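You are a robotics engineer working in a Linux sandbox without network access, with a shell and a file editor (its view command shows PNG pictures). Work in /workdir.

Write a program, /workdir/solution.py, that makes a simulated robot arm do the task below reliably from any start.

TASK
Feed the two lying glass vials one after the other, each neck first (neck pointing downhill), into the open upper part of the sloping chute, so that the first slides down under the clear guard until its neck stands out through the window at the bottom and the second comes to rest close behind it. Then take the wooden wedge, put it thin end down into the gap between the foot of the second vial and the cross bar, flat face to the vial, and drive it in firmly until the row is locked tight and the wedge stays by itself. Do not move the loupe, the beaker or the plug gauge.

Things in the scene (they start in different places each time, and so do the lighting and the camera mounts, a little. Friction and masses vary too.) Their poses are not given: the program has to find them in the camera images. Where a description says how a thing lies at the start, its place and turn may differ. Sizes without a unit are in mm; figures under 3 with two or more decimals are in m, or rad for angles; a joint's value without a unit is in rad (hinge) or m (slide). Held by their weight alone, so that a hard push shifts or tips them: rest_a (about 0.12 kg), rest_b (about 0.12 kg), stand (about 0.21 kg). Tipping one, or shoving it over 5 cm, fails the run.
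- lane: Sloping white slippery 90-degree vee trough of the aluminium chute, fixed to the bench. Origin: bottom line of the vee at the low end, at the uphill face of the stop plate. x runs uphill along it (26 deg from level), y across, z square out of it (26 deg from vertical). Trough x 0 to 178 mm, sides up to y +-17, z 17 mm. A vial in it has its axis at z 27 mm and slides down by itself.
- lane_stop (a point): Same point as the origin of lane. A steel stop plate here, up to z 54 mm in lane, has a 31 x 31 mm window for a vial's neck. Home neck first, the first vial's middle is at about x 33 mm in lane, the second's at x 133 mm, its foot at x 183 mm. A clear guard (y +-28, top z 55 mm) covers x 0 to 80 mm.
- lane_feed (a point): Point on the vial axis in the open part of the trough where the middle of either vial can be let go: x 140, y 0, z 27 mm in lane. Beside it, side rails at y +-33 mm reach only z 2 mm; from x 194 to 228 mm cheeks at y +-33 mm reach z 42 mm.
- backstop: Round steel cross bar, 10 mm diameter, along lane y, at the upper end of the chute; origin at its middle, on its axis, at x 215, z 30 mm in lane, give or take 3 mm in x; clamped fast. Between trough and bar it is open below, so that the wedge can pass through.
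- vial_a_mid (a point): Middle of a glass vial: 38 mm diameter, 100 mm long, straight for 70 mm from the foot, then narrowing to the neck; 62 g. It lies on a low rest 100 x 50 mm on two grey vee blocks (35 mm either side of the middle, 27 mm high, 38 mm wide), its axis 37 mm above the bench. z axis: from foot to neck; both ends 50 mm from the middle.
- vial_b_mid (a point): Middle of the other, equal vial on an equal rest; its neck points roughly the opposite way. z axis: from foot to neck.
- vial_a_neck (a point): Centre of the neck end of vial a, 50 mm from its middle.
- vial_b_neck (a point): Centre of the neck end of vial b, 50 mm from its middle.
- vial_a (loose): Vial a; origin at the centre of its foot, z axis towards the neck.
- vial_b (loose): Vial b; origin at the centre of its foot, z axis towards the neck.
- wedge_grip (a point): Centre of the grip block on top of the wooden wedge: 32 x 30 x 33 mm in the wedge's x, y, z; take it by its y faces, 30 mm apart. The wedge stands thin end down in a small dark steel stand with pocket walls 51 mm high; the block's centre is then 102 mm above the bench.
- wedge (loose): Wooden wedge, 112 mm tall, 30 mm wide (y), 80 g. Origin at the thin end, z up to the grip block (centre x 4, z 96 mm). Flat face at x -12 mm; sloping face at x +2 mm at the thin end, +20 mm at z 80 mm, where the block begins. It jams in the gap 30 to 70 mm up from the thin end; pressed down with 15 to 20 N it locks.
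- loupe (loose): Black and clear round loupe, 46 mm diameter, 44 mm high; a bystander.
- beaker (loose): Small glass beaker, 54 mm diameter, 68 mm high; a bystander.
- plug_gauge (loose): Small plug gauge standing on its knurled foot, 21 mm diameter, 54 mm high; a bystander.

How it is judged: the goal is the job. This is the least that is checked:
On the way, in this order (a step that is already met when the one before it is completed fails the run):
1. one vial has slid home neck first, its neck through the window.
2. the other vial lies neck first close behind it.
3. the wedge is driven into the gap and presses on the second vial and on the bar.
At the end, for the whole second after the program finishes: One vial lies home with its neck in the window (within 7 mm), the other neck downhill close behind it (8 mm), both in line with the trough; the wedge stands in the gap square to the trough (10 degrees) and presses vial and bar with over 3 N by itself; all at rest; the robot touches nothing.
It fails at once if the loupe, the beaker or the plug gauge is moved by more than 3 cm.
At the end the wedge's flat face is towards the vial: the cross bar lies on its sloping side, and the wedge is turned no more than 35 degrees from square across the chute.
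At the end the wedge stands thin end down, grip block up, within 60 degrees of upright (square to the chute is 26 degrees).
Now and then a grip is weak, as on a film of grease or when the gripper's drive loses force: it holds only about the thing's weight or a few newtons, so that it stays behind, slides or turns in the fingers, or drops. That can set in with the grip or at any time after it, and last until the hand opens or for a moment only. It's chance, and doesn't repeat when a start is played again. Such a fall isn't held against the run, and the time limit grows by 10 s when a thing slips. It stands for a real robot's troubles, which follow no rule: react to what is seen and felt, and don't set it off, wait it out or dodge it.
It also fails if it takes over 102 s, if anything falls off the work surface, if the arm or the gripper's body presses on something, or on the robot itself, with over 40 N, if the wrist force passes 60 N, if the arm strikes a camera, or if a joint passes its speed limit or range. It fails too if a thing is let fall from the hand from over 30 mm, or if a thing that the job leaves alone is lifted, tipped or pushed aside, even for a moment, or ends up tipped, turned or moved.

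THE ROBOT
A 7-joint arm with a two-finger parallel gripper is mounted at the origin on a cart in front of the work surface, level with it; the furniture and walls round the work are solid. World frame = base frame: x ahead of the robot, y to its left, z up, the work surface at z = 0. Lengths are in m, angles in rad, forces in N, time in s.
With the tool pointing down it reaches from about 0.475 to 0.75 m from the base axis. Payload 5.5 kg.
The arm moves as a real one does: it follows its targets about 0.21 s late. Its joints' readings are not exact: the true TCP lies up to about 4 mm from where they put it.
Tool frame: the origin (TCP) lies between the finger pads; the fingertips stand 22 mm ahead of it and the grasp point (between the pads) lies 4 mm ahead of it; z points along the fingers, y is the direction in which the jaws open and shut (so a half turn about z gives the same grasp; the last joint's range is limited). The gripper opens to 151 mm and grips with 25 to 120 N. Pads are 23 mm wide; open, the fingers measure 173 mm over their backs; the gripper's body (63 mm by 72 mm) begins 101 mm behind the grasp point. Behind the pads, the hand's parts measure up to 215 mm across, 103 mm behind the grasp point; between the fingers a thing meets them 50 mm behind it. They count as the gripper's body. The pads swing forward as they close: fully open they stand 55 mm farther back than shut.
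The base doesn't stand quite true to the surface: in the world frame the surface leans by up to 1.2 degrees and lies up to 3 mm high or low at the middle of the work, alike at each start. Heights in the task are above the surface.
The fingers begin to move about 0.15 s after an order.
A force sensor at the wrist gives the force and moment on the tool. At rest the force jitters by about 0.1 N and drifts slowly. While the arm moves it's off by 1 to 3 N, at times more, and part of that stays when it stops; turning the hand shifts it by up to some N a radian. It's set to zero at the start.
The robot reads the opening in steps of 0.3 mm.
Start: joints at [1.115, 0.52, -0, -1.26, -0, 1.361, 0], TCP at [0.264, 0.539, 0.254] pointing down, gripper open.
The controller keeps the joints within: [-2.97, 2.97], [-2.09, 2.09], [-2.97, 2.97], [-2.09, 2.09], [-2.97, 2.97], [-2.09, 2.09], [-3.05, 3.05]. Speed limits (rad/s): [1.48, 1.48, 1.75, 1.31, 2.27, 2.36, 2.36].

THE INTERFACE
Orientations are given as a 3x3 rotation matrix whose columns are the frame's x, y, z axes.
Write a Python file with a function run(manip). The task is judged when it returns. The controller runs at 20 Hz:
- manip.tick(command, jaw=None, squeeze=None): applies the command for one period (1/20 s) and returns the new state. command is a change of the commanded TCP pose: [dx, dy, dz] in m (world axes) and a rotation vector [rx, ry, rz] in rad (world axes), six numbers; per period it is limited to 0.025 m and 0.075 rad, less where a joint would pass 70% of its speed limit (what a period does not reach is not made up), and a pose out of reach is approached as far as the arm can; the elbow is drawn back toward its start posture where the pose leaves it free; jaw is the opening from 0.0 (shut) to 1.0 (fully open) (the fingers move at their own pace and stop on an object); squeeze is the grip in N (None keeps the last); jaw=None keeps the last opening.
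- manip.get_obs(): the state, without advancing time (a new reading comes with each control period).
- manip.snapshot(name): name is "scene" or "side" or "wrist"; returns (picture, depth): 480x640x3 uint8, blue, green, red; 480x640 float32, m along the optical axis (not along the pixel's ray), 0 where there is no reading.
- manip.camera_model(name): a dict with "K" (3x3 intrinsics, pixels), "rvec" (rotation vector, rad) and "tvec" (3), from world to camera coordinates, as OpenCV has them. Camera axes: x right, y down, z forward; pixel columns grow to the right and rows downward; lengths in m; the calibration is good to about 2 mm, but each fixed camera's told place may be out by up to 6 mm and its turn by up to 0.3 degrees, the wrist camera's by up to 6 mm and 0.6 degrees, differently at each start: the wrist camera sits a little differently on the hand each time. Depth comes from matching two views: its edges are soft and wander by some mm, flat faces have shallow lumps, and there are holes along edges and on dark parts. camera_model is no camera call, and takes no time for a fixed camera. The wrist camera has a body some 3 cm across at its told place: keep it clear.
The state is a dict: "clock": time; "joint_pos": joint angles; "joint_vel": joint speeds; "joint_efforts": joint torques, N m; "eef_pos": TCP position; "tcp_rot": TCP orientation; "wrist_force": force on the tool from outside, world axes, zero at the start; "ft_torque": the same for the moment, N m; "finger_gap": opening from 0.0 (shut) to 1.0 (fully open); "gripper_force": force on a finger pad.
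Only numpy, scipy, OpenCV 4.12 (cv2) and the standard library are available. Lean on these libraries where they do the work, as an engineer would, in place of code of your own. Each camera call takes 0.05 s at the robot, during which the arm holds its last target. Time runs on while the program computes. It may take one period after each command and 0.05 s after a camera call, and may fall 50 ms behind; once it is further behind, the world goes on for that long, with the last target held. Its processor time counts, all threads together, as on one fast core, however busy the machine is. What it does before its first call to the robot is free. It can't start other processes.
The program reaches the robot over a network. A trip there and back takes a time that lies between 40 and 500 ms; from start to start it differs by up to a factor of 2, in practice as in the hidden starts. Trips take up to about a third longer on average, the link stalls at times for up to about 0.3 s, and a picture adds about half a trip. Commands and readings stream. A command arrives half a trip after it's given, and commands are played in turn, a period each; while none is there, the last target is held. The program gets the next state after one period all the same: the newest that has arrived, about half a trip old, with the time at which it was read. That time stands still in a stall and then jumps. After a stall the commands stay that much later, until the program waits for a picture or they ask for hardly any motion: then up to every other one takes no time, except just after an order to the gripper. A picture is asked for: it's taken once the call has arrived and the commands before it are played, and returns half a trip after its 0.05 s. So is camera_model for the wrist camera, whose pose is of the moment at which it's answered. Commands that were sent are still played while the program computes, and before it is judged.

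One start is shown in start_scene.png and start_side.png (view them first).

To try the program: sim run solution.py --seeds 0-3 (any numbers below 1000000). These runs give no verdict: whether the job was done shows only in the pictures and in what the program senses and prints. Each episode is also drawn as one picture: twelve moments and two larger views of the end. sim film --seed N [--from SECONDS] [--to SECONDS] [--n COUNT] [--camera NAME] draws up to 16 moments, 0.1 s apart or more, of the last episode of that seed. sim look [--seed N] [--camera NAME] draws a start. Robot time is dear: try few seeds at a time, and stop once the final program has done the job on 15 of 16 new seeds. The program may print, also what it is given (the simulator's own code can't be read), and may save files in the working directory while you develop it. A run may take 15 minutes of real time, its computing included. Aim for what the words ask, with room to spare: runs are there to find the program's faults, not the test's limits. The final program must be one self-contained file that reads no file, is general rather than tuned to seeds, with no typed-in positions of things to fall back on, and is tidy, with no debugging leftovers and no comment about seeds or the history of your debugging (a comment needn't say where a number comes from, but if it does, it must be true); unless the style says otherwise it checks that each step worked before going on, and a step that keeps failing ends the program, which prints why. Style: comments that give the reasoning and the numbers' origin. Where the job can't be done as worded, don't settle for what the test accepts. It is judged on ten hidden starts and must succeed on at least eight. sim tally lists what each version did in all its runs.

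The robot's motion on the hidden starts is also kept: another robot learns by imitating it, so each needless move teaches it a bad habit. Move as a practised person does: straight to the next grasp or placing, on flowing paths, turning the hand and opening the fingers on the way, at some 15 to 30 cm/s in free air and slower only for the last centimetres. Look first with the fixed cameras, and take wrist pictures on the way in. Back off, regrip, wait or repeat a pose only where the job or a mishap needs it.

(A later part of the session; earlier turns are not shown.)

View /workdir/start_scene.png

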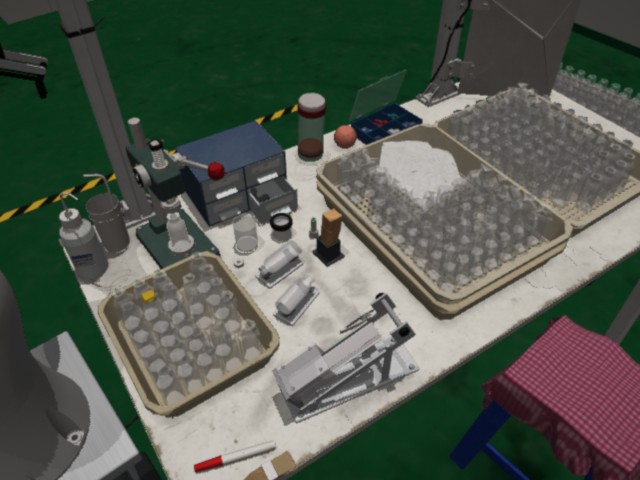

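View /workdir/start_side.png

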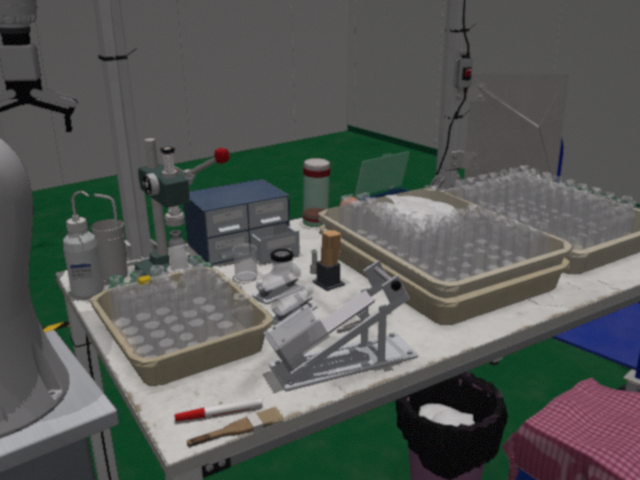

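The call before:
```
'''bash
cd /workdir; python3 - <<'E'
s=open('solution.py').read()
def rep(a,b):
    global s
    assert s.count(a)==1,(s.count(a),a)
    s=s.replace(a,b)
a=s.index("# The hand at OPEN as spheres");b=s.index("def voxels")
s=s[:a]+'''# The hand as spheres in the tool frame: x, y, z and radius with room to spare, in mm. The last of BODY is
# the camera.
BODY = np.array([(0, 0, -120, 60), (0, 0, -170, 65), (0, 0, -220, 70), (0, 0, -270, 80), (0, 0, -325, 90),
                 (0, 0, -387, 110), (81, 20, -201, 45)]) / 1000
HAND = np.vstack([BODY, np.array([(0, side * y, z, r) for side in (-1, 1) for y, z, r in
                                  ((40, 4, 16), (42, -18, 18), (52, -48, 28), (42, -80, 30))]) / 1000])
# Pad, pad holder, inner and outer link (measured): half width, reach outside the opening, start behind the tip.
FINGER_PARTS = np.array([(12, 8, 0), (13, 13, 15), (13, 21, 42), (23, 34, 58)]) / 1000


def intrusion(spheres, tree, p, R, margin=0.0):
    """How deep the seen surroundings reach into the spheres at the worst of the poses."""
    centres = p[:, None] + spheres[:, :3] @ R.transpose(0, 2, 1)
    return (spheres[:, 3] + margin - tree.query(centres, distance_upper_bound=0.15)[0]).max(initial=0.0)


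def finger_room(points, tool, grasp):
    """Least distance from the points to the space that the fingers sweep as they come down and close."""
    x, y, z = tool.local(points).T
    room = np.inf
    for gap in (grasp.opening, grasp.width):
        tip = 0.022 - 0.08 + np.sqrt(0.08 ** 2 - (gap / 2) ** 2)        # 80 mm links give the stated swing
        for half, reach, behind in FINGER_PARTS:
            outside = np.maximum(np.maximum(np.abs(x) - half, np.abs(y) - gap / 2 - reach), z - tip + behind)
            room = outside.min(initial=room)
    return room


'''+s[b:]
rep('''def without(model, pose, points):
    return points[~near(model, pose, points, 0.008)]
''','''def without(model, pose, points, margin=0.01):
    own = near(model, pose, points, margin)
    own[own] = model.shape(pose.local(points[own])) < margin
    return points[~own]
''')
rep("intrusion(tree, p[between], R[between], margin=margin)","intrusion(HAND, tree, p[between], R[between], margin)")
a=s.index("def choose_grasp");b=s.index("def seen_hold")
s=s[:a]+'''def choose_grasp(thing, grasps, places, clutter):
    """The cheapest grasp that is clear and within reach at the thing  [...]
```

```text
seed 20: ran (48.53 s, 2.36 s of it while the program computed)
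  peaks (forces smoothed over 0.04 s; joint_speed as a share of its limit): {'wrist_N': 23.46, 'joint_speed': 0.62}
  printed:
    tag -0.51725
    0.00 feed_vial
       grasp roll 0.0 z [-0.16  0.   -0.99] x [-0.99  0.    0.16] 0.068 room 0.026 [ 6. -0.  8.] body 0.000
    5.94 grip
       gap 35.3 force 44.6
    11.57 feed_vial
       grasp roll 0.0 z [-0.16 -0.   -0.99] x [ 0.99  0.   -0.16] 0.068 room 0.042 [6. 0. 8.] body 0.000
        free
    15.98 grip
       gap 35.6 force 45.3
       17.68 INJECT 2 0.25 [533. -68. 166.]
       17.98 WEAK True 0.0 [ 524. -150.  176.]
       18.32 WEAK False 0.0 [ 516. -224.  179.]
    18.3 s: it slipped out of the fingers
    18.68 survey
        free
       19.81 fit vial_ 691 0.95 [ 510.3 -189.7   16.6] d [-4.1 -0.8 -3.3] [-0.   2.6  1.4] yaw -3 c 57
       19.81 fit vial_ 631 0.89 [ 526.7 -191.3   18. ] d [-12.5   1.   -3. ] [ 0.   0.2 -0.6] yaw 175 c 83
       19.81 fit vial_ 321 0.71 [428.5 189.8  66.4] d [4.5 3.2 3.1] [-0.   0.3  5. ] yaw -25 c 119
       19.81 fit vial_ 278 0.52 [431.1 187.9  60.4] d [-10.8  -4.7   5.2] [-0.  10.4  6. ] yaw 137 c 145
       19.81 fit vial_ 340 0.64 [ 525.6 -159.5    6.8] d [ 3.9  1.3 -5.1] [ 0.  -5.8  1.9] yaw -87 c 137
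       19.81 fit vial_ 271 0.47 [ 518.9 -160.    15.3] d [-6.5  5.5  3. ] [-0.   5.1 15.8] yaw 108 c 158
       19.81 fit vial_ 283 0.52 [448.1 179.1  10. ] d [-5.8  2.8 -3.8] [ 0.  -3.7  9.6] yaw -69 c 145
       19.81 fit vial_ 284 0.53 [456.2 156.6   3.2] d [-18.8  -6.6  -2.4] [-0.   3.4 11.8] yaw 113 c 148
    19.81 feed_vial
       grasp roll -16.0 z [-0.07 -0.   -1.  ] x [ 1.    0.   -0.07] 0.044 room 0.003 [20.  0. 12.] body 0.000
       21.91 fit vial_ 3298 1.0 [ 512.2 -188.4   16. ] d [ 1.9  1.4 -0.6] [ 0.   0.8 -0. ] yaw -3 c 28
       21.91 fit vial_ 2257 0.68 [ 514.  -188.2   16.8] d [-3.6 -1.8  0.2] [-0.   5.9  3.4] yaw 180 c 117
        free
    23.47 grip
       gap 35.3 force 44.3
    24.5 s: the hand ran into something
    24.52 put_back
    25.01 feed_vial
       grasp roll -16.0 z [-0.07 -0.   -1.  ] x [ 1.    0.   -0.07] 0.044 room 0.003 [ 6.  0. 12.] body 0.000
       26.16 fit vial_ 3438 1.0 [ 512.  -187.2   17.1] d [-0.3  1.2  1.2] [ 0.  -0.2  0.1] yaw -3 c 30
       26.16 fit vial_ 2806 0.86 [ 528.1 -188.1   17.5] d [-15.9  -1.2   1.4] [-0.   0.6  0.5] yaw 177 c 71
        free
    27.86 grip
       28.16 FORCE [-3.  5. 35.] [ 518.  -184.    29.6]
       gap 35.3 force 43.9
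    28.6 s: the hand ran into something
    28.61 put_back
    28.91 feed_vial
       grasp roll -16.0 z [-0.07 -0.   -1.  ] x [ 1.    0.   -0.07] 0.044 room 0.003 [ 6.  0. 12.] body 0.000
       29.92 fit vial_ 3488 1.0 [ 512.2 -185.5   18.1] d [0.1 1.8 0.9] [ 0.   0.3 -0.5] yaw -4 c 27
       29.92 fit vial_ 2636 0.77 [ 522.  -186.    18.3] d [-9.8 -1.8  1.1] [ 0.   0.8 -0.5] yaw 176 c 86
        free
    31.48 grip
       gap 35.0 force 44.3
       33.64 fit vial_ 5720 1.0 [ 513.3 -234.5  167.9] d [ 0.5  0.7 -1.7] [-0.   0.  -0.1] yaw -9 c 26
       33.64 fit lane_ 3623 0.92 [ 425.3 -261.6   29.6] d [ 1.3 -0.6 -0.4] [-0.5 -0.3  1.1] yaw -8 c 49
    35.65 pick_wedge
       37.57 fit wedge 1357 1.0 [672.3  -7.8   4.3] d [-2.9 -0.4  0.2] [-0.5  1.5 -0.1] yaw 32 c 30
       37.57 fit wedge 1357 1.0 [679.   -7.6   4.1] d [4.1 5.1 0.2] [ 2.9 -1.2  2.7] yaw 125 c 50
       37.57 fit wedge 1357 1.0 [682.3  -0.7   3.9] d [ 6.5 -0.3  0. ] [ 0.1 -3.1  0.5] yaw -147 c 53
       37.57 fit wedge 1343 0.99 [674.2   0.7   4. ] d [ 2.1 -4.7  0. ] [-2.6 -1.7  2.7] yaw -55 c 63
       37.57 fit vial_ 860 0.99 [1.348e+02 1.000e-01 2.610e+01] d [ 1.8  0.1 -0.9] [ 0.  -1.5  1.2] yaw 1 c 44
       37.57 fit vial_ 805 0.94 [135.3  -0.3  26. ] d [-2.3  0.3 -1. ] [ 0.   9.9 -2.9] yaw 177 c 75
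        second vial
       grasp roll 0.0 z [ 0. -0. -1.] x [1. 0. 0.] 0.044 room 0.028 [  4.   0. 114.] body 0.000
    39.54 grip
       gap 27.8 force 44.7
    39.99 bring_wedge
       42.53 fit wedge 1809 1.0 [ 564.1 -235.1  166.4] d [ 0.2 -0.1  0. ] [-0.1  0.4  0.1] yaw -8 c 30
       42.53 fit lane_ 547 0.31 [ 425.4 -259.1   29.5] d [-0.2  2.4  0.1] [ 0.1 -0.1 -0.7] yaw -9 c 182
       42.53 fit vial_ 1104 0.99 [131.1  -0.3  26.5] d [-1.9 -0.3 -0.5] [ 0.  -0.2  0. ] yaw 0 c 32
    43.93 drive
       45.79 driven True [ 0.   0.8 19.7] depth [ -2.8  -0.1 -12.7] seat [193.1  -0.3 -21.8]
       46.93 fit wedge 1157 1.0 [ 607.5 -289.2   82.3] d [-0.7 -2.1  2.8] [-0.4  0.2  1.1] yaw -8 c 33
    done: the row is locked
seed 21: ran (62.78 s, 2.98 s of it while the program computed)
  peaks (forces smoothed over 0.04 s; joint_speed as a share of its limit): {'wrist_N': 35.65, 'joint_speed': 0.62}
  printed:
    tag -0.51590
    0.00 feed_vial
       grasp roll 0.0 z [-0.16 -0.   -0.99] x [ 0.99  0.   -0.16] 0.068 room 0.027 [6. 0. 8.] body 0.000
    6.11 grip
       gap 35.6 force 45.3
    10.38 feed_vial
       grasp roll -8.0 z [-0.07  0.   -1.  ] x [-1.    0.    0.07] 0.068 room 0.029 [ 6. -0.  8.] body 0.000
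        free
    13.73 grip
       gap 35.6 force 44.8
       15.03 INJECT 2 0.03 [574.   3.  95.]
       15.33 WEAK True 0.0 [572. -18. 146.]
       15.68 WEAK False 0.0 [569. -47. 164.]
    15.7 s: it slipped out of the fingers
    16.08 survey
        free
       17.58 fit vial_ 568 0.75 [617.  -46.5  15.3] d [-4.   4.9 -1.9] [-0.   5.6  4.1] yaw -8 c 117
       17.58 fit vial_ 644 0.8 [617.7 -46.6  15.4] d [ 3.3 -4.8 -1.7] [ 0.   2.6 -1.4] yaw 167 c 90
       17.58 fit vial_ 750 0.94 [606.3 -43.6  15.3] d [-13.7 -11.7  -0.5] [-0.   1.4  9.9] yaw 167 c 52
       17.58 fit vial_ 650 0.9 [586.6 -39.1  15. ] d [-6.2  8.2 -0.9] [ 0.  -0.7 10.2] yaw -13 c 69
       17.58 fit vial_ 391 0.46 [651.2 -67.6  25.5] d [14.   2.9  8. ] [-0.   6.  10.7] yaw 150 c 156
       17.58 fit vial_ 396 0.47 [654.4 -66.5  28.9] d [-12.    0.1  11.3] [ 0.  -0.9 19.3] yaw -21 c 156
       17.58 fit vial_ 197 0.47 [592.3 -10.7  15.3] d [-3.   8.   3.4] [ 0.  -1.3 19.5] yaw 95 c 147
       17.58 fit vial_ 254 0.64 [598.5 -10.5   5.3] d [-1.6 -2.2 -5.7] [ 0.  -3.2  2.6] yaw -103 c 112
    17.58 feed_vial
       grasp roll 8.0 z [-0.16  0.   -0.99] x [-0.99  0.    0.16] 0.044 room -0.000 [-8. -0.  8.] body 0.000
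       19.77 fit vial_ 3752 1.0 [608.5 -41.2  16.5] d [-1.6 -2.9  1.2] [-0.  -0.1 -0. ] yaw 167 c 28
       19.77 fit vial_ 2940 0.82 [596.8 -38.3  16.3] d [-10.4   3.    1.2] [ 0.   1.  -0.4] yaw -14 c 77
        free
       21.39 FORCE [ 2.  3. 33.] [617.3 -41.1  29.3]
       21.44 FORCE [ 2.  3. 34.] [617.6 -41.2  28.5]
       21.49 FORCE [ 1.  3. 36.] [617.8 -41.3  27.9]
    21.8 s: the hand ran into something
    21.84 survey
        free
       23.62 fit vial_ 618 0.91 [582.8 -38.   15.6] d [ 6.5  7.8 -1.8] [-0.  10.7 29.9] yaw -14 c 64
       23.62 fit vial_ 515 0.78 [580.9 -38.2  16.3] d [-5.4 -6.4 -0.9] [ 0.  -3.2 24.1] yaw 161 c 103
       23.62 fit vial_ 373 0.43 [642.2 -63.9  27.1] d [ 0.7 -2.8  8.3] [ 0.  -2.9  1.2] yaw -23 c 163
       23.62 fit vial_ 405 0.47 [637.3 -63.6  23.9] d [4.  4.5 5.4] [ 0.   9.3 -7.2] yaw 149 c 155
       23.62 fit vial_ 304 0.58 [597.6 -68.2   3.5] d [-5.2  8.6 -4. ] [ -0.   -4.9 -10. ] yaw 46 c 142
       23.62 fit vial_ 314 0.6 [609.3 -55.9  10.4] d [-12.9  -5.5  -3.1] [  0.    4.1 -20.2] yaw -145 c 135
       23.62 fit vial_ 356 0.45 [656.8 -67.6  29.8] d [-13.   -1.2  11.2] [-0.   7.3 25.4] yaw -22 c 163
       23.62 fit vial_ 388 0.48 [656.8 -68.5  26.7] d [13.2  1.8  8.1] [ 0.  -2.  18.2] yaw 151 c 157
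    23.62 feed_vial
       grasp roll 0.0 z [-0.16 -0.   -0.99] x [ 0.99  0.   -0.16] 0.068 room 0.003 [-7.  0. 12.] body 0.000
       25.48 fit vial_ 3394 0.97 [588.  -36.7  15.8] d [4.8 2.4 0.3] [-0.   0.4  0.9] yaw -13 c 48
       25.48 fit vial_ 2841 0.77 [595.5 -38.5  15.9] d [-12.4  -2.4   0.3] [-0.   1.2  0.1] yaw 167 c 83
        free
    27.6 s: the hand ran into something
    27.55 survey
        free
       29.24 fit vial_ 644 0.93 [585.4 -38.4  15.8] d [ 4.   5.4 -1.9] [-0.   7.1 11.6] yaw -14 c 57
       29.24 fit vial_ 541 0.78 [589.4 -39.6  16.3] d [-8.1 -6.  -2. ] [ 0.  -3.6  9.3] yaw 164 c 88
       29.24 fit vial_ 573 0.8 [617.4 -45.9  15.8] d [ 6.7 10.3  0.9] [ 0.   9.1 -6.4] yaw -8 c 109
       29.24 fit vial_ 753 0.96 [607.  -43.4  16.2] d [  3.8 -12.5   1.3] [  0.    1.3 -11.5] yaw 167 c 46
       29.24 fit vial_ 369 0.47 [657.7 -66.5  30.6] d [-12.6   0.3  12.4] [-0.   5.8 24. ] yaw -22 c 157
       29.24 fit vial_ 385 0.48 [656.7 -67.3  27.3] d [13.6  0.9  9.3] [ 0.  -0.1 16. ] yaw 150 c 156
       29.24 fit vial_ 194 0.72 [330.5  77.1  78.3] d [-5.6 10.6  9.7] [  0.    9.8 -12.8] yaw 52 c 78
       29.24 fit vial_ 204 0.66 [335.2  85.5  69.6] d [-7.3 -8.7  9.2] [ -0.   -6.1 -10. ] yaw -122 c 84
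    29.24 feed_vial
       grasp roll 24.0 z [-0.07  0.   -1.  ] x [-1.    0.    0.07] 0.044 room 0.002 [-8. -0. 12.] body 0.000
       31.34 fit vial_ 3607 1.0 [609.5 -41.1  17. ] d [-1.9 -2.8  0.7] [-0.  -0.3 -0.2] yaw 166 c 32
       31.34 fit vial_ 2761 0.8 [599.3 -38.6  17. ] d [-8.6  2.9  1. ] [ 0.   1.5 -0.5] yaw -14 c 84
        free
    32.92 grip
       gap 35.3 force 44.5
    33.5 s: the hand ran into something
    33.46 put_back
    33.77 feed_vial
       grasp roll 8.0 z [-0.16  0.   -0.99] x [-0.99  0.    0.16] 0.044 room 0.003 [-8. -0.  8.] body 0.000
       34.77 fit vial_ 3742 1.0 [608.4 -40.9  18.5] d [1.1 0.1 1.5] [-0.   0.4  0.4] yaw 167 c 26
       34.77 fit vial_ 2784 0.74 [602.4 -39.1  18.5] d [-7.3  0.2  1.7] [ 0.   2.2 -1.7] yaw -15 c 93
        free
    36.26 grip
       gap 35.3 force 43.2
       36.76 FORCE [-5.  2. 27.] [616.6 -41.4  27.9]
       36.81 FORCE [-5.  2. 27.] [616.7 -41.4  27.9]
    37.1 s: the hand ran into something
    37.10 put_back
    37.41 feed_vial
       grasp roll 8.0 z [-0.16  0.   -0.99] x [-0.99  0.    0.16] 0.044 room 0.003 [-8. -0.  8.] body 0.000
       38.35 fit vial_ 3732 1.0 [608.  -41.9  18.4] d [ 0.2  1.1 -0.1] [-0.  -0.2 -0.2] yaw 167 c 26
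       38.35 fit vial_ 2842 0.79 [598.1 -39.5  18.3] d [-10.4  -1.    0.1] [ 0.   1.5 -0.8] yaw -14 c 85
        free
    39.86 grip
       gap 35.3 force 44.2
    40.7 s: the hand ran into something
    40.71 put_back
    41.01 feed_vial
       grasp roll 8.0 z [-0.07  0.   -1.  ] x [-1.    0.    0.07] 0.068 room 0.002 [-8. -0. 12.] body 0.000
       41.96 fit vial_ 3569 1.0 [608.  -43.2  18.4] d [-0.3  1.3 -0. ] [ 0.   0.1 -0.5] yaw 166 c 31
       41.96 fit vial_ 2623 0.74 [600.7 -41.4  18.4] d [-7.2 -1.3  0.1] [ 0.   1.6 -0.7] yaw -14 c 89
        free
    43.45 grip
       gap 35.0 force 44.5
       44.61 WEAK True 12.6 [615. -40.  54.]
       44.66 WEAK False 51.7 [614. -38.  64.]
       47.36 fit vial_ 4752 1.0 [ 552.4 -249.3  163.8] d [-0.3  0.3 -3.8] [0.  2.3 0.2] yaw -15 c 27
       47.36 fit lane_ 11086 0.98 [ 462.8 -267.2   27.1] d [ 0.6  1.8 -0.8] [ 0.2 -0.1 -0.5] yaw -16 c 41
    49.11 pick_wedge
       52.16 fit wedge 1499 1.0 [686.9 -76.    2.8] d [4.6 5.  0.2] [ 1.8 -1.1  1.8] yaw 83 c 42
       52.16 fit wedge 1499 1.0 [691.  -72.7   2.6] d [ 9.3 -0.6  0.2] [ 0.4 -4.2  2.8] yaw 174 c 47
       52.16 fit wedge 1441 0.96 [688.1 -67.7   2.7] d [ 2.8 -5.   0.1] [-1.7 -2.3  3.2] yaw -95 c 66
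       52.16 fit wedge 1499 1.0 [682.6 -72.    3. ] d [-1.9  0.   0.1] [-0.5  0.6  3. ] yaw -6 c 27
       52.16 fit vial_ 870 1.0 [1.373e+02 1.000e-01 2.730e+01] d [4.3 0.1 0.3] [-0.   0.7  0.4] yaw 0 c 39
       52.16 fit vial_ 816 0.94 [134.2   0.2  27.4] d [-1.2 -0.2  0.4] [ 0.   6.9 -5.9] yaw 174 c 72
        second vial
       grasp roll 0.0 z [ 0. -0. -1.] x [1. 0. 0.] 0.044 room 0.031 [  4.   0. 114.] body 0.000
    54.07 grip
       gap 27.8 force 44.9
    54.52 bring_wedge
       57.02 fit wedge 1779 1.0 [ 605.5 -259.   166.7] d [ 3.2 -0.1  0.6] [-0.1 -0.8 -0.2] yaw -16 c 28
       57.02 fit lane_ 565 0.29 [ 462.3 -266.3   27.1] d [-0.6  0.7  0.3] [ 0.1 -0.  -0.4] yaw -16 c 186
       57.02 fit vial_ 1197 0.99 [135.   -1.5  26.7] d [ 2.  -1.5 -0.3] [0.  0.  0.1] yaw 0 c 33
    58.45 drive
       59.95 driven True [-3.9  0.4 19.6] depth [-2.3  0.1 -6.2] seat [197.   -1.5 -31.4]
       61.14 fit wedge 1158 1.0 [ 643.8 -320.5   80.4] d [-1.2 -0.4  2.5] [-0.6  0.8 -0.3] yaw -16 c 33
    done: the row is locked
seed 20 drawn, picture: /workdir/pics/film_44_20.png
seed 21 drawn, picture: /workdir/pics/film_44_21.png
2 run
seed 22: ran (30.8 s, 1.44 s of it while the program computed)
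  peaks (forces smoothed over 0.04 s; joint_speed as a share of its limit): {'wrist_N': 11.54, 'joint_speed': 0.62}
  printed:
    tag -0.51057
    0.00 feed_vial
       grasp roll 0.0 z [-0.16  0.   -0.99] x [-0.99  0.    0.16] 0.068 room 0.037 [ 6. -0.  8.] body 0.000
    5.78 grip
       gap 35.3 force 44.7
    11.94 feed_vial
       grasp roll 0.0 z [-0.16 -0.   -0.99] x [ 0.99  0.   -0.16] 0.068 room 0.029 [6. 0. 8.] body 0.000
        free
    16.35 grip
       gap 35.6 force 45.2
    20.66 pick_wedge
        second vial
       grasp roll 0.0 z [ 0. -0. -1.] x [1. 0. 0.] 0.044 room 0.019 [  4.   0. 114.] body 0.000
    24.10 grip
       gap 27.8 force 45.1
    24.55 bring_wedge
       26.79 INJECT 3 0.8 [ 538. -171.  266.]
       27.10 WEAK True 0.0 [ 516. -220.  268.]
       27.19 fit wedge 0 0.0 [ 560.  -233.5  164.8] d [0. 0. 0.] [0. 0. 0.] yaw -6 c inf
       27.19 fit wedge 0 0.0 [ 599.4 -237.4  194.3] d [0. 0. 0.] [0. 0. 0.] yaw -5 c inf
       27.19 fit wedge 0 0.0 [ 511.9 -228.7  154.7] d [0. 0. 0.] [0. 0. 0.] yaw -6 c inf
       27.19 fit wedge 0 0.0 [ 622.6 -239.6  237.8] d [0. 0. 0.] [0. 0. 0.] yaw -5 c inf
       27.19 fit wedge 0 0.0 [ 464.1 -223.7  165.9] d [0. 0. 0.] [0. 0. 0.] yaw -6 c inf
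    27.4 s: the thing in the fingers cannot be made out
    27.19 put_back
       27.57 WEAK False 0.0 [ 513. -229.  269.]
    27.8 s: it slipped out of the fingers
    27.88 survey
       28.96 fit vial_ 943 1.0 [137.6   0.9  27.6] d [4.6 0.9 0.6] [ 0.  -1.9  0.7] yaw 1 c 37
       28.96 fit vial_ 886 0.94 [138.5   0.3  27.6] d [-5.5 -0.3  0.6] [ 0.  10.7 -2.4] yaw 178 c 68
        second vial
       28.96 fit wedge 0 0.0 [680.2 -32.4   3.9] d [0. 0. 0.] [0. 0. 0.] yaw 18 c inf
       28.96 fit wedge 0 0.0 [ 609.2 -284.8   89.2] d [0. 0. 0.] [0. 0. 0.] yaw -6 c inf
       28.96 fit wedge 618 0.97 [ 479.5 -171.5    7.7] d [ 4.3 -1.3 -4.5] [-1.5 -5.8  4.7] yaw 92 c 65
       28.96 fit wedge 605 0.95 [ 476.8 -170.2   -4.4] d [ 3.1  9.9 -4.5] [ 5.2 -1.8  5.2] yaw 120 c 64
       28.96 fit wedge 631 0.98 [ 478.6 -172.9   -1.4] d [ 8.9  2.1 -4.4] [ 2.1 -5.2  4.3] yaw -135 c 55
       28.96 fit wedge 596 0.95 [ 480.  -176.9   -3.7] d [ 8.3 -9.3 -4.2] [-4.8 -7.2  4.2] yaw -69 c 68
       28.96 fit wedge 594 0.93 [ 379.5 -218.9   23.7] d [-0.7  2.1 12.8] [ 2.   4.8 -3.5] yaw -138 c 69
       28.96 fit wedge 546 0.91 [ 378.5 -217.7   21.4] d [ 5.6  0.4 12.8] [ 5.4 -5.4 -4.9] yaw 113 c 77
       28.96 fit wedge 570 0.95 [ 381.9 -217.1   32.3] d [13.6 -2.7 14.5] [ -2.4 -15.7  -4. ] yaw 36 c 78
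       28.96 fit wedge 559 0.95 [ 383.5 -227.    22.2] d [ 8.9 -1.2 12.8] [-5.8 -5.6 -4.6] yaw -56 c 74
    28.96 pick_wedge
    stopped: a thing lies out of reach
seed 23: ran (32.02 s, 1.62 s of it while the program computed)
  peaks (forces smoothed over 0.04 s; joint_speed as a share of its limit): {'wrist_N': 9.06, 'joint_speed': 0.62}
  printed:
    tag -0.51621
    0.00 feed_vial
       grasp roll 0.0 z [-0.16 -0.   -0.99] x [ 0.99  0.   -0.16] 0.068 room 0.020 [6. 0. 8.] body 0.000
    6.47 grip
       gap 35.6 force 45.2
    11.15 feed_vial
       grasp roll 0.0 z [-0.07  0.   -1.  ] x [-1.    0.    0.07] 0.068 room 0.013 [ 6. -0.  8.] body 0.000
        free
    14.89 grip
       gap 35.3 force 44.6
    20.57 pick_wedge
        second vial
       grasp roll 0.0 z [ 0. -0. -1.] x [1. 0. 0.] 0.044 room 0.019 [  4.   0. 114.] body 0.000
    25.48 grip
       gap 27.8 force 45.1
    25.93 bring_wedge
       27.78 INJECT 3 0.47 [ 621. -122.  262.]
       28.08 WEAK True 0.0 [ 583. -175.  267.]
       28.43 WEAK False 0.0 [ 555. -235.  270.]
    28.4 s: it slipped out of the fingers
    28.83 survey
       30.02 fit vial_ 879 0.99 [137.5  -0.6  27.1] d [ 4.5 -0.6  0.1] [ 0.  -0.5  1.3] yaw 1 c 45
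       30.02 fit vial_ 840 0.94 [135.2  -0.6  27.7] d [-2.2  0.6  0.7] [ 0.   8.3 -4.5] yaw 176 c 68
        second vial
       30.02 fit wedge 0 0.0 [690.  -39.4   3.4] d [0. 0. 0.] [0. 0. 0.] yaw 6 c inf
       30.02 fit wedge 0 0.0 [ 639.5 -308.8   89.5] d [0. 0. 0.] [0. 0. 0.] yaw -11 c inf
       30.02 fit wedge 568 0.89 [ 530.8 -212.2   25.9] d [ 6.8 -2.1  3.1] [-3.9 -9.8  1.9] yaw 150 c 80
       30.02 fit wedge 557 0.95 [ 534.7 -210.6   13.4] d [2.7 7.8 0.5] [ 1.9 -0.3  1. ] yaw 70 c 74
       30.02 fit wedge 574 0.96 [ 533.1 -213.5   16.2] d [7.  2.6 1. ] [ 4.2 -2.1  2.4] yaw -108 c 74
       30.02 fit wedge 567 0.95 [ 534.  -219.9   13.3] d [10.3 -8.1 -2. ] [ -2.1 -10.8   0.6] yaw -121 c 75
       30.02 fit wedge 574 0.96 [ 428.8 -167.    15.8] d [2.9 5.5 5.3] [ 3.8  2.2 -2.1] yaw -108 c 74
       30.02 fit wedge 540 0.9 [ 426.4 -169.    13.5] d [ 4.8 -3.2  3.5] [ 2.5 -3.1 -1.6] yaw 67 c 84
       30.02 fit wedge 565 0.88 [ 441.5 -172.2   25.5] d [10.2 -4.9 19.4] [ -3.5 -14.   -1.8] yaw -13 c 86
       30.02 fit wedge 543 0.95 [ 423.  -177.8   13.7] d [8.7 2.9 3.4] [-2.7 -8.7 -1.9] yaw -101 c 80
    30.02 pick_wedge
    stopped: a thing lies out of reach
seed 24: ran (35.23 s, 2.13 s of it while the program computed)
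  peaks (forces smoothed over 0.04 s; joint_speed as a share of its limit): {'wrist_N': 11.06, 'joint_speed': 0.62}
  printed:
    tag -0.51644
    0.00 feed_vial
       grasp roll 0.0 z [-0.16 -0.   -0.99] x [ 0.99  0.   -0.16] 0.068 room 0.021 [6. 0. 8.] body 0.000
    6.03 grip
       gap 35.6 force 45.0
    10.20 feed_vial
       grasp roll 0.0 z [-0.16  0.   -0.99] x [-0.99  0.    0.16] 0.068 room 0.010 [ 6. -0.  8.] body 0.000
        free
    13.45 grip
       gap 35.3 force 45.7
    19.32 pick_wedge
        second vial
       grasp roll 0.0 z [ 0. -0. -1.] x [1. 0. 0.] 0.044 room 0.034 [  4.   0. 114.] body 0.000
    24.23 grip
       gap 27.8 force 44.9
    24.67 bring_wedge
       26.82 INJECT 3 0.72 [ 539. -166.  266.]
       27.12 WEAK True 0.0 [ 502. -213.  269.]
       27.27 fit wedge 0 0.0 [ 540.6 -236.4  166.2] d [0. 0. 0.] [0. 0. 0.] yaw -9 c inf
       27.27 fit wedge 0 0.0 [ 579.6 -242.5  195.8] d [0. 0. 0.] [0. 0. 0.] yaw -9 c inf
       27.27 fit wedge 0 0.0 [ 492.8 -229.1  156.1] d [0. 0. 0.] [0. 0. 0.] yaw -9 c inf
       27.27 fit wedge 0 0.0 [ 602.7 -246.2  239.3] d [0. 0. 0.] [0. 0. 0.] yaw -9 c inf
       27.27 fit wedge 0 0.0 [ 445.3 -221.8  167.4] d [0. 0. 0.] [0. 0. 0.] yaw -9 c inf
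    27.5 s: the thing in the fingers cannot be made out
    27.27 put_back
       27.57 WEAK False 0.0 [ 494. -230.  270.]
    27.8 s: it slipped out of the fingers
    27.88 survey
       28.77 fit vial_ 934 1.0 [134.7   1.3  26. ] d [ 1.7  1.3 -1. ] [-0.  -1.  -0.5] yaw -1 c 36
       28.77 fit vial_ 889 0.95 [137.5   1.4  26.6] d [-4.5 -1.4 -0.4] [ 0.   8.4 -5.1] yaw 175 c 70
        second vial
       28.77 fit wedge 0 0.0 [ 672.  -108.6    5. ] d [0. 0. 0.] [0. 0. 0.] yaw -10 c inf
       28.77 fit wedge 0 0.0 [ 587.1 -289.8   90.4] d [0. 0. 0.] [0. 0. 0.] yaw -9 c inf
       28.77 fit wedge 571 0.95 [ 450.  -202.     7.9] d [ 4.1 -1.5 -8.6] [-4.  -6.8  0.4] yaw 49 c 63
       28.77 fit wedge 513 0.91 [ 448.5 -200.4   -3.9] d [ 2.1  9.8 -8.6] [ 4.2  1.2 -0.5] yaw 89 c 79
       28.77 fit wedge 546 0.94 [ 448.3 -202.4   -1.1] d [ 9.1  1.9 -8. ] [ 4.3 -4.4 -0. ] yaw 179 c 67
       28.77 fit wedge 520 0.9 [ 448.5 -205.1   -4. ] d [ 6.6 -9.9 -8.5] [-4.4 -8.8  0.7] yaw -98 c 80
       28.77 fit wedge 517 0.9 [ 330.1 -193.3   22.8] d [0.4 7.6 7.8] [4.7 3.9 0. ] yaw 179 c 76
       28.77 fit wedge 516 0.88 [ 328.7 -195.1   21.2] d [ 7.8 -0.2  6.6] [ 4.7 -6.5  0. ] yaw 84 c 76
       28.77 fit wedge 530 0.88 [ 330.4 -193.1   29.7] d [10.4 -7.8  7.2] [ -5.2 -12.7   0.3] yaw -2 c 83
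       28.77 fit wedge 510 0.92 [ 326.3 -204.4   21.5] d [5.5 0.2 4.2] [-4.6 -5.1  0.3] yaw -85 c 71
    29.0 s: the wedge is not to be found
    28.77 survey
       29.64 fit vial_ 913 1.0 [134.4   1.8  26.7] d [ 1.4  1.8 -0.3] [-0.  -1.5 -0.4] yaw 0 c 38
       29.64 fit vial_ 888 0.97 [135.5   1.6  27.1] d [-2.5 -1.6  0.1] [ 0.   8.6 -5.8] yaw 174 c 67
        second vial
       29.64 fit wedge 0 0.0 [ 672.  -108.6    5. ] d [0. 0. 0.] [0. 0. 0.] yaw -10 c inf
       29.64 fit wedge 0 0.0 [ 587.1 -289.8   90.4] d [0. 0. 0.] [0. 0. 0.] yaw -9 c inf
       29.64 fit wedge 566 0.96 [ 448.9 -202.2    8.7] d [ 3.7 -1.9 -8.8] [-4.  -5.8  3.1] yaw 78 c 60
       29.64 fit wedge 503 0.9 [ 447.5 -202.6   -3.6] d [-0.2 10.6 -8.8] [5.7 2.3 3.7] yaw 88 c 79
       29.64 fit wedge 505 0.88 [ 434.  -202.     2.7] d [7.9 1.7 5.4] [ 4.9 -5.1  2.8] yaw -167 c 77
       29.64 fit wedge 504 0.9 [ 448.3 -205.7   -3.6] d [  7.3 -10.6  -9.6] [-5.6 -9.1  3.9] yaw -99 c 78
       29.64 fit wedge 509 0.89 [ 323.8 -191.9   24.4] d [-1.3  8.   2.7] [ 4.8  4.7 -2.6] yaw -168 c 76
       29.64 fit wedge 513 0.88 [ 323.1 -193.7   23.5] d [8.2 2.4 2.1] [ 6.  -6.4 -2.8] yaw 84 c 73
       29.64 fit wedge 517 0.87 [ 323.5 -191.    29.8] d [10.7 -8.8  1.7] [ -5.7 -12.5  -3. ] yaw 7 c 86
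       29.64 fit wedge 512 0.93 [ 323.2 -202.8   24. ] d [ 4.9 -2.9  2.2] [-6.4 -4.9 -3. ] yaw -85 c 71
    30.0 s: the wedge is not to be found
    29.64 survey
       30.54 fit vial_ 961 1.0 [136.4   1.7  27.2] d [3.4 1.7 0.2] [-0.  -0.4 -0.8] yaw -1 c 39
       30.54 fit vial_ 922 0.95 [134.7   2.1  27.6] d [-1.7 -2.1  0.6] [ 0.   8.3 -6.3] yaw 174 c 66
        second vial
       30.54 fit wedge 0 0.0 [ 672.  -108.6    5. ] d [0. 0. 0.] [0. 0. 0.] yaw -10 c inf
       30.54 fit wedge 0 0.0 [ 587.1 -289.8   90.4] d [0. 0. 0.] [0. 0. 0.] yaw -9 c inf
       30.54 fit wedge 585 0.95 [ 449.4 -201.6    8.5] d [ 3.3 -0.9 -8.6] [-3.2 -5.7  3.7] yaw 81 c 65
       30.54 fit wedge 517 0.86 [ 446.5 -203.6   -3.7] d [-0.9 11.1 -7. ] [6.5 2.6 3.9] yaw 87 c 80
       30.54 fit wedge 544 0.92 [ 447.1 -202.    -0.7] d [10.1  1.3 -7.2] [ 3.6 -6.   2.6] yaw -170 c 71
       30.54 fit wedge 519 0.87 [ 446.6 -206.3   -3.2] d [  7.6 -10.6  -7.1] [-6.  -9.1  4.1] yaw -99 c 84
       30.54 fit wedge 507 0.86 [ 328.1 -192.1   24.5] d [-2.3  6.7  6.1] [ 3.5  5.8 -2. ] yaw -172 c 82
       30.54 fit wedge 530 0.89 [ 323.8 -194.2   23.8] d [6.5 3.1 2. ] [ 6.7 -4.  -3.3] yaw 86 c 79
       30.54 fit wedge 525 0.86 [ 323.4 -190.8   29.3] d [10.5 -7.9  0.9] [ -4.7 -12.6  -3.9] yaw 9 c 88
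       30.54 fit wedge 521 0.91 [ 326.  -203.2   24.2] d [ 6.5 -3.8  4.2] [-7.2 -6.8 -3. ] yaw -84 c 75
    30.9 s: the wedge is not to be found
    30.54 survey
       31.43 fit vial_ 945 1.0 [135.7   1.7  26.8] d [ 2.7  1.7 -0.2] [-0.  -2.  -0.7] yaw -1 c 39
       31.43 fit vial_ 906 0.96 [138.5   1.6  27.2] d [-5.5 -1.6  0.2] [ 0.   9.2 -5.3] yaw 175 c 61
        second vial
       31.43 fit wedge 0 0.0 [ 672.  -108.6    5. ] d [0. 0. 0.] [0. 0. 0.] yaw -10 c inf
       31.43 fit wedge 0 0.0 [ 587.1 -289.8   90.4] d [0. 0. 0.] [0. 0. 0.] yaw -9 c inf
       31.43 fit wedge 555 0.95 [ 449.8 -203.7    7.8] d [ 3.  -3.4 -7.8] [-5.7 -5.3  2.4] yaw 59 c 62
       31.43 fit wedge 514 0.92 [ 447.6 -203.9   -4.2] d [-1.6 11.1 -7. ] [6.  3.8 2.2] yaw 87 c 73
       31.43 fit wedge 535 0.96 [ 448.4 -203.8   -1.4] d [10.3  3.6 -7.4] [ 5.8 -6.   1.2] yaw -175 c 60
       31.43 fit wedge 520 0.94 [ 448.1 -207.5   -4. ] d [  9.2 -10.8  -7.5] [ -5.7 -10.8   2.6] yaw -100 c 72
       31.43 fit wedge 502 0.9 [ 328.5 -192.4   25.1] d [-1.8  9.   5.3] [ 5.7  5.5 -1. ] yaw -176 c 73
       31.43 fit wedge 512 0.91 [ 327.4 -194.3   23.4] d [9.  2.1 4.4] [ 6.3 -7.  -1.2] yaw 84 c 68
       31.43 fit wedge 506 0.87 [ 328.3 -191.4   31.3] d [ 12.  -10.    4.4] [ -6.7 -13.9  -2.6] yaw 5 c 84
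       31.43 fit wedge 519 0.94 [ 325.9 -203.5   23.9] d [ 4.1 -2.4  2.8] [-6.3 -4.7 -2.1] yaw -85 c 69
    31.8 s: the wedge is not to be found
    31.43 survey
       32.43 fit vial_ 936 1.0 [135.9   1.7  26.7] d [ 2.9  1.7 -0.3] [-0.  -0.8 -0.6] yaw -1 c 42
       32.43 fit vial_ 867 0.94 [148.4   1.6  27.5] d [-15.4  -1.6   0.5] [ 0.   3.1 -2. ] yaw 178 c 63
        second vial
       32.43 fit wedge 0 0.0 [ 672.  -108.6    5. ] d [0. 0. 0.] [0. 0. 0.] yaw -10 c inf
       32.43 fit wedge 0 0.0 [ 587.1 -289.8   90.4] d [0. 0. 0.] [0. 0. 0.] yaw -9 c inf
       32.43 fit wedge 596 0.97 [ 448.6 -205.1    8.6] d [ 3.9 -4.6 -9.5] [-5.6 -6.1  0. ] yaw 34 c 63
       32.43 fit wedge 530 0.91 [ 447.  -203.1   -3.3] d [-0.7 10.2 -9.2] [5.2 2.7 1.3] yaw 87 c 80
       32.43 fit wedge 527 0.89 [ 433.  -204.9    2.7] d [7.8 4.6 5.4] [ 6.9 -4.9  0.5] yaw -179 c 78
       32.43 fit wedge 535 0.9 [ 447.2 -206.6   -3.3] d [  8.1 -10.1  -9.4] [-5.2 -9.6  1.2] yaw -100 c 75
       32.43 fit wedge 531 0.89 [ 323.8 -191.1   24.7] d [-1.6  8.5  3.5] [ 6.6  4.8 -0.3] yaw 180 c 80
       32.43 fit wedge 535 0.88 [ 322.4 -192.5   23.4] d [9.1 2.2 2.3] [ 5.8 -8.2 -0.3] yaw 81 c 76
       32.43 fit wedge 536 0.88 [ 324.3 -190.7   30.5] d [11.5 -8.9  3.4] [ -6.8 -12.9  -1.5] yaw 2 c 89
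       32.43 fit wedge 537 0.93 [ 321.7 -201.6   23.6] d [ 4.1 -2.4  1.7] [-5.9 -3.1  0.1] yaw -87 c 70
    32.8 s: the wedge is not to be found
    32.43 survey
       33.34 fit vial_ 926 1.0 [134.7   1.8  26.1] d [ 1.7  1.8 -0.9] [-0.  -0.9 -1.4] yaw -1 c 38
       33.34 fit vial_ 899 0.97 [134.    1.9  26.5] d [-1.  -1.9 -0.5] [ 0.   9.  -6.5] yaw 173 c 65
        second vial
       33.34 fit wedge 0 0.0 [ 672.  -108.6    5. ] d [0. 0. 0.] [0. 0. 0.] yaw -10 c inf
       33.34 fit wedge 0 0.0 [ 587.1 -289.8   90.4] d [0. 0. 0.] [0. 0. 0.] yaw -9 c inf
       33.34 fit wedge 569 0.95 [ 449.7 -200.     8.6] d [ 3.2 -1.5 -9.9] [-3.5 -5.9  1. ] yaw 95 c 61
       33.34 fit wedge 543 0.94 [ 448.3 -201.1   -2.9] d [-0.5 10.4 -9.7] [4.8 2.3 0.4] yaw 89 c 68
       33.34 fit wedge 530 0.92 [ 433.6 -198.7    2.9] d [ 8.1 -0.1  5.5] [ 3.  -4.7 -0.5] yaw 178 c 72
       33.34 fit wedge 536 0.93 [ 448.1 -206.    -3. ] d [  9.4 -10.5  -9.4] [ -5.  -10.    1.7] yaw -98 c 77
       33.34 fit wedge 528 0.92 [ 323.4 -195.3   22.8] d [-0.6  5.9  3. ] [3.  4.4 0.3] yaw 179 c 75
       33.34 fit wedge 515 0.88 [ 322.6 -197.4   21.8] d [5.8 1.5 2.3] [ 5.6 -3.8 -0.3] yaw 87 c 74
       33.34 fit wedge 532 0.88 [ 325.5 -194.2   29.3] d [11.3 -7.   4.4] [ -4.5 -13.4  -2.2] yaw 6 c 81
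       33.34 fit wedge 516 0.94 [ 321.7 -205.2   21.8] d [ 6.  -1.4  1.1] [-5.4 -6.   0.1] yaw -83 c 73
    33.7 s: the wedge is not to be found
    stopped: too many tries have failed
seed 25: ran (30.8 s, 1.57 s of it while the program computed)
  peaks (forces smoothed over 0.04 s; joint_speed as a share of its limit): {'wrist_N': 11.02, 'joint_speed': 0.62}
  printed:
    tag -0.51637
    0.00 feed_vial
       grasp roll 0.0 z [-0.16 -0.   -0.99] x [ 0.99  0.   -0.16] 0.068 room 0.028 [6. 0. 8.] body 0.000
    5.97 grip
       gap 35.6 force 45.0
    10.45 feed_vial
       grasp roll 0.0 z [-0.16  0.   -0.99] x [-0.99  0.    0.16] 0.068 room 0.028 [ 6. -0.  8.] body 0.000
        free
    13.90 grip
       gap 35.3 force 45.0
    19.52 pick_wedge
        second vial
       grasp roll 0.0 z [ 0. -0. -1.] x [1. 0. 0.] 0.044 room 0.050 [  4.   0. 114.] body 0.000
    24.15 grip
       gap 27.8 force 44.5
    24.59 bring_wedge
       26.75 INJECT 3 0.77 [ 516. -214.  267.]
       27.09 WEAK True 0.0 [ 481. -267.  270.]
       27.19 fit wedge 0 0.0 [ 522.4 -285.7  166. ] d [0. 0. 0.] [0. 0. 0.] yaw -11 c inf
       27.19 fit wedge 0 0.0 [ 561.2 -293.3  195.5] d [0. 0. 0.] [0. 0. 0.] yaw -11 c inf
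       27.19 fit wedge 0 0.0 [ 474.9 -276.2  155.9] d [0. 0. 0.] [0. 0. 0.] yaw -11 c inf
       27.19 fit wedge 0 0.0 [ 584.1 -297.6  239. ] d [0. 0. 0.] [0. 0. 0.] yaw -10 c inf
       27.19 fit wedge 0 0.0 [ 427.8 -266.8  167.3] d [0. 0. 0.] [0. 0. 0.] yaw -11 c inf
    27.4 s: the thing in the fingers cannot be made out
    27.19 put_back
       27.58 WEAK False 0.0 [ 476. -276.  270.]
    27.9 s: it slipped out of the fingers
    27.90 survey
       28.84 fit vial_ 1022 1.0 [136.5   0.2  25.7] d [ 3.5  0.2 -1.3] [-0.  -1.5 -1.5] yaw -1 c 39
       28.84 fit vial_ 960 0.94 [134.9   0.3  25.9] d [-1.9 -0.3 -1.1] [ 0.   9.5 -7.2] yaw 173 c 77
        second vial
       28.84 fit wedge 0 0.0 [ 657.1 -119.3    5.1] d [0. 0. 0.] [0. 0. 0.] yaw -6 c inf
       28.84 fit wedge 0 0.0 [ 566.4 -341.2   90.4] d [0. 0. 0.] [0. 0. 0.] yaw -11 c inf
       28.84 fit wedge 823 0.85 [ 426.9 -231.2    9.3] d [ 6.1 -1.2  4.5] [-4.4 -9.1  4. ] yaw 39 c 96
       28.84 fit wedge 760 0.94 [ 434.5 -231.9   -4.9] d [ 3.5  8.5 -5.2] [ 1.8 -0.4  3.7] yaw 66 c 98
       28.84 fit wedge 804 0.99 [ 433.2 -233.8   -1.9] d [ 7.7  0.8 -4.2] [ 2.8 -1.6  0.6] yaw 157 c 83
       28.84 fit wedge 754 0.92 [ 431.6 -238.5   -3.9] d [ 7.8 -7.5 -5.2] [-0.9 -8.4  2.4] yaw -123 c 104
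       28.84 fit wedge 805 0.98 [ 329.3 -178.3   23.9] d [4.8 5.3 3.8] [ 2.8  1.1 -2. ] yaw 164 c 82
       28.84 fit wedge 771 0.94 [ 328.  -177.7   22.1] d [ 7.4 -4.9  2.8] [ 1.7 -5.3 -1.9] yaw 60 c 96
       28.84 fit wedge 823 0.82 [ 339.  -182.3   31.6] d [ 8.7 -5.8 12.7] [ -3.8 -12.3  -1.6] yaw -22 c 101
       28.84 fit wedge 806 0.86 [ 328.4 -189.3   25.6] d [6.9 0.5 7.3] [-4.5 -7.  -5.1] yaw -107 c 99
    28.84 pick_wedge
    stopped: a thing lies out of reach
seed 22 drawn, picture: /workdir/pics/film_48_22.png
seed 23 drawn, picture: /workdir/pics/film_48_23.png
seed 24 drawn, picture: /workdir/pics/film_48_24.png
seed 25 drawn, picture: /workdir/pics/film_48_25.png
4 run

real	3m20.146s
user	0m0.055s
sys	0m0.017s
```

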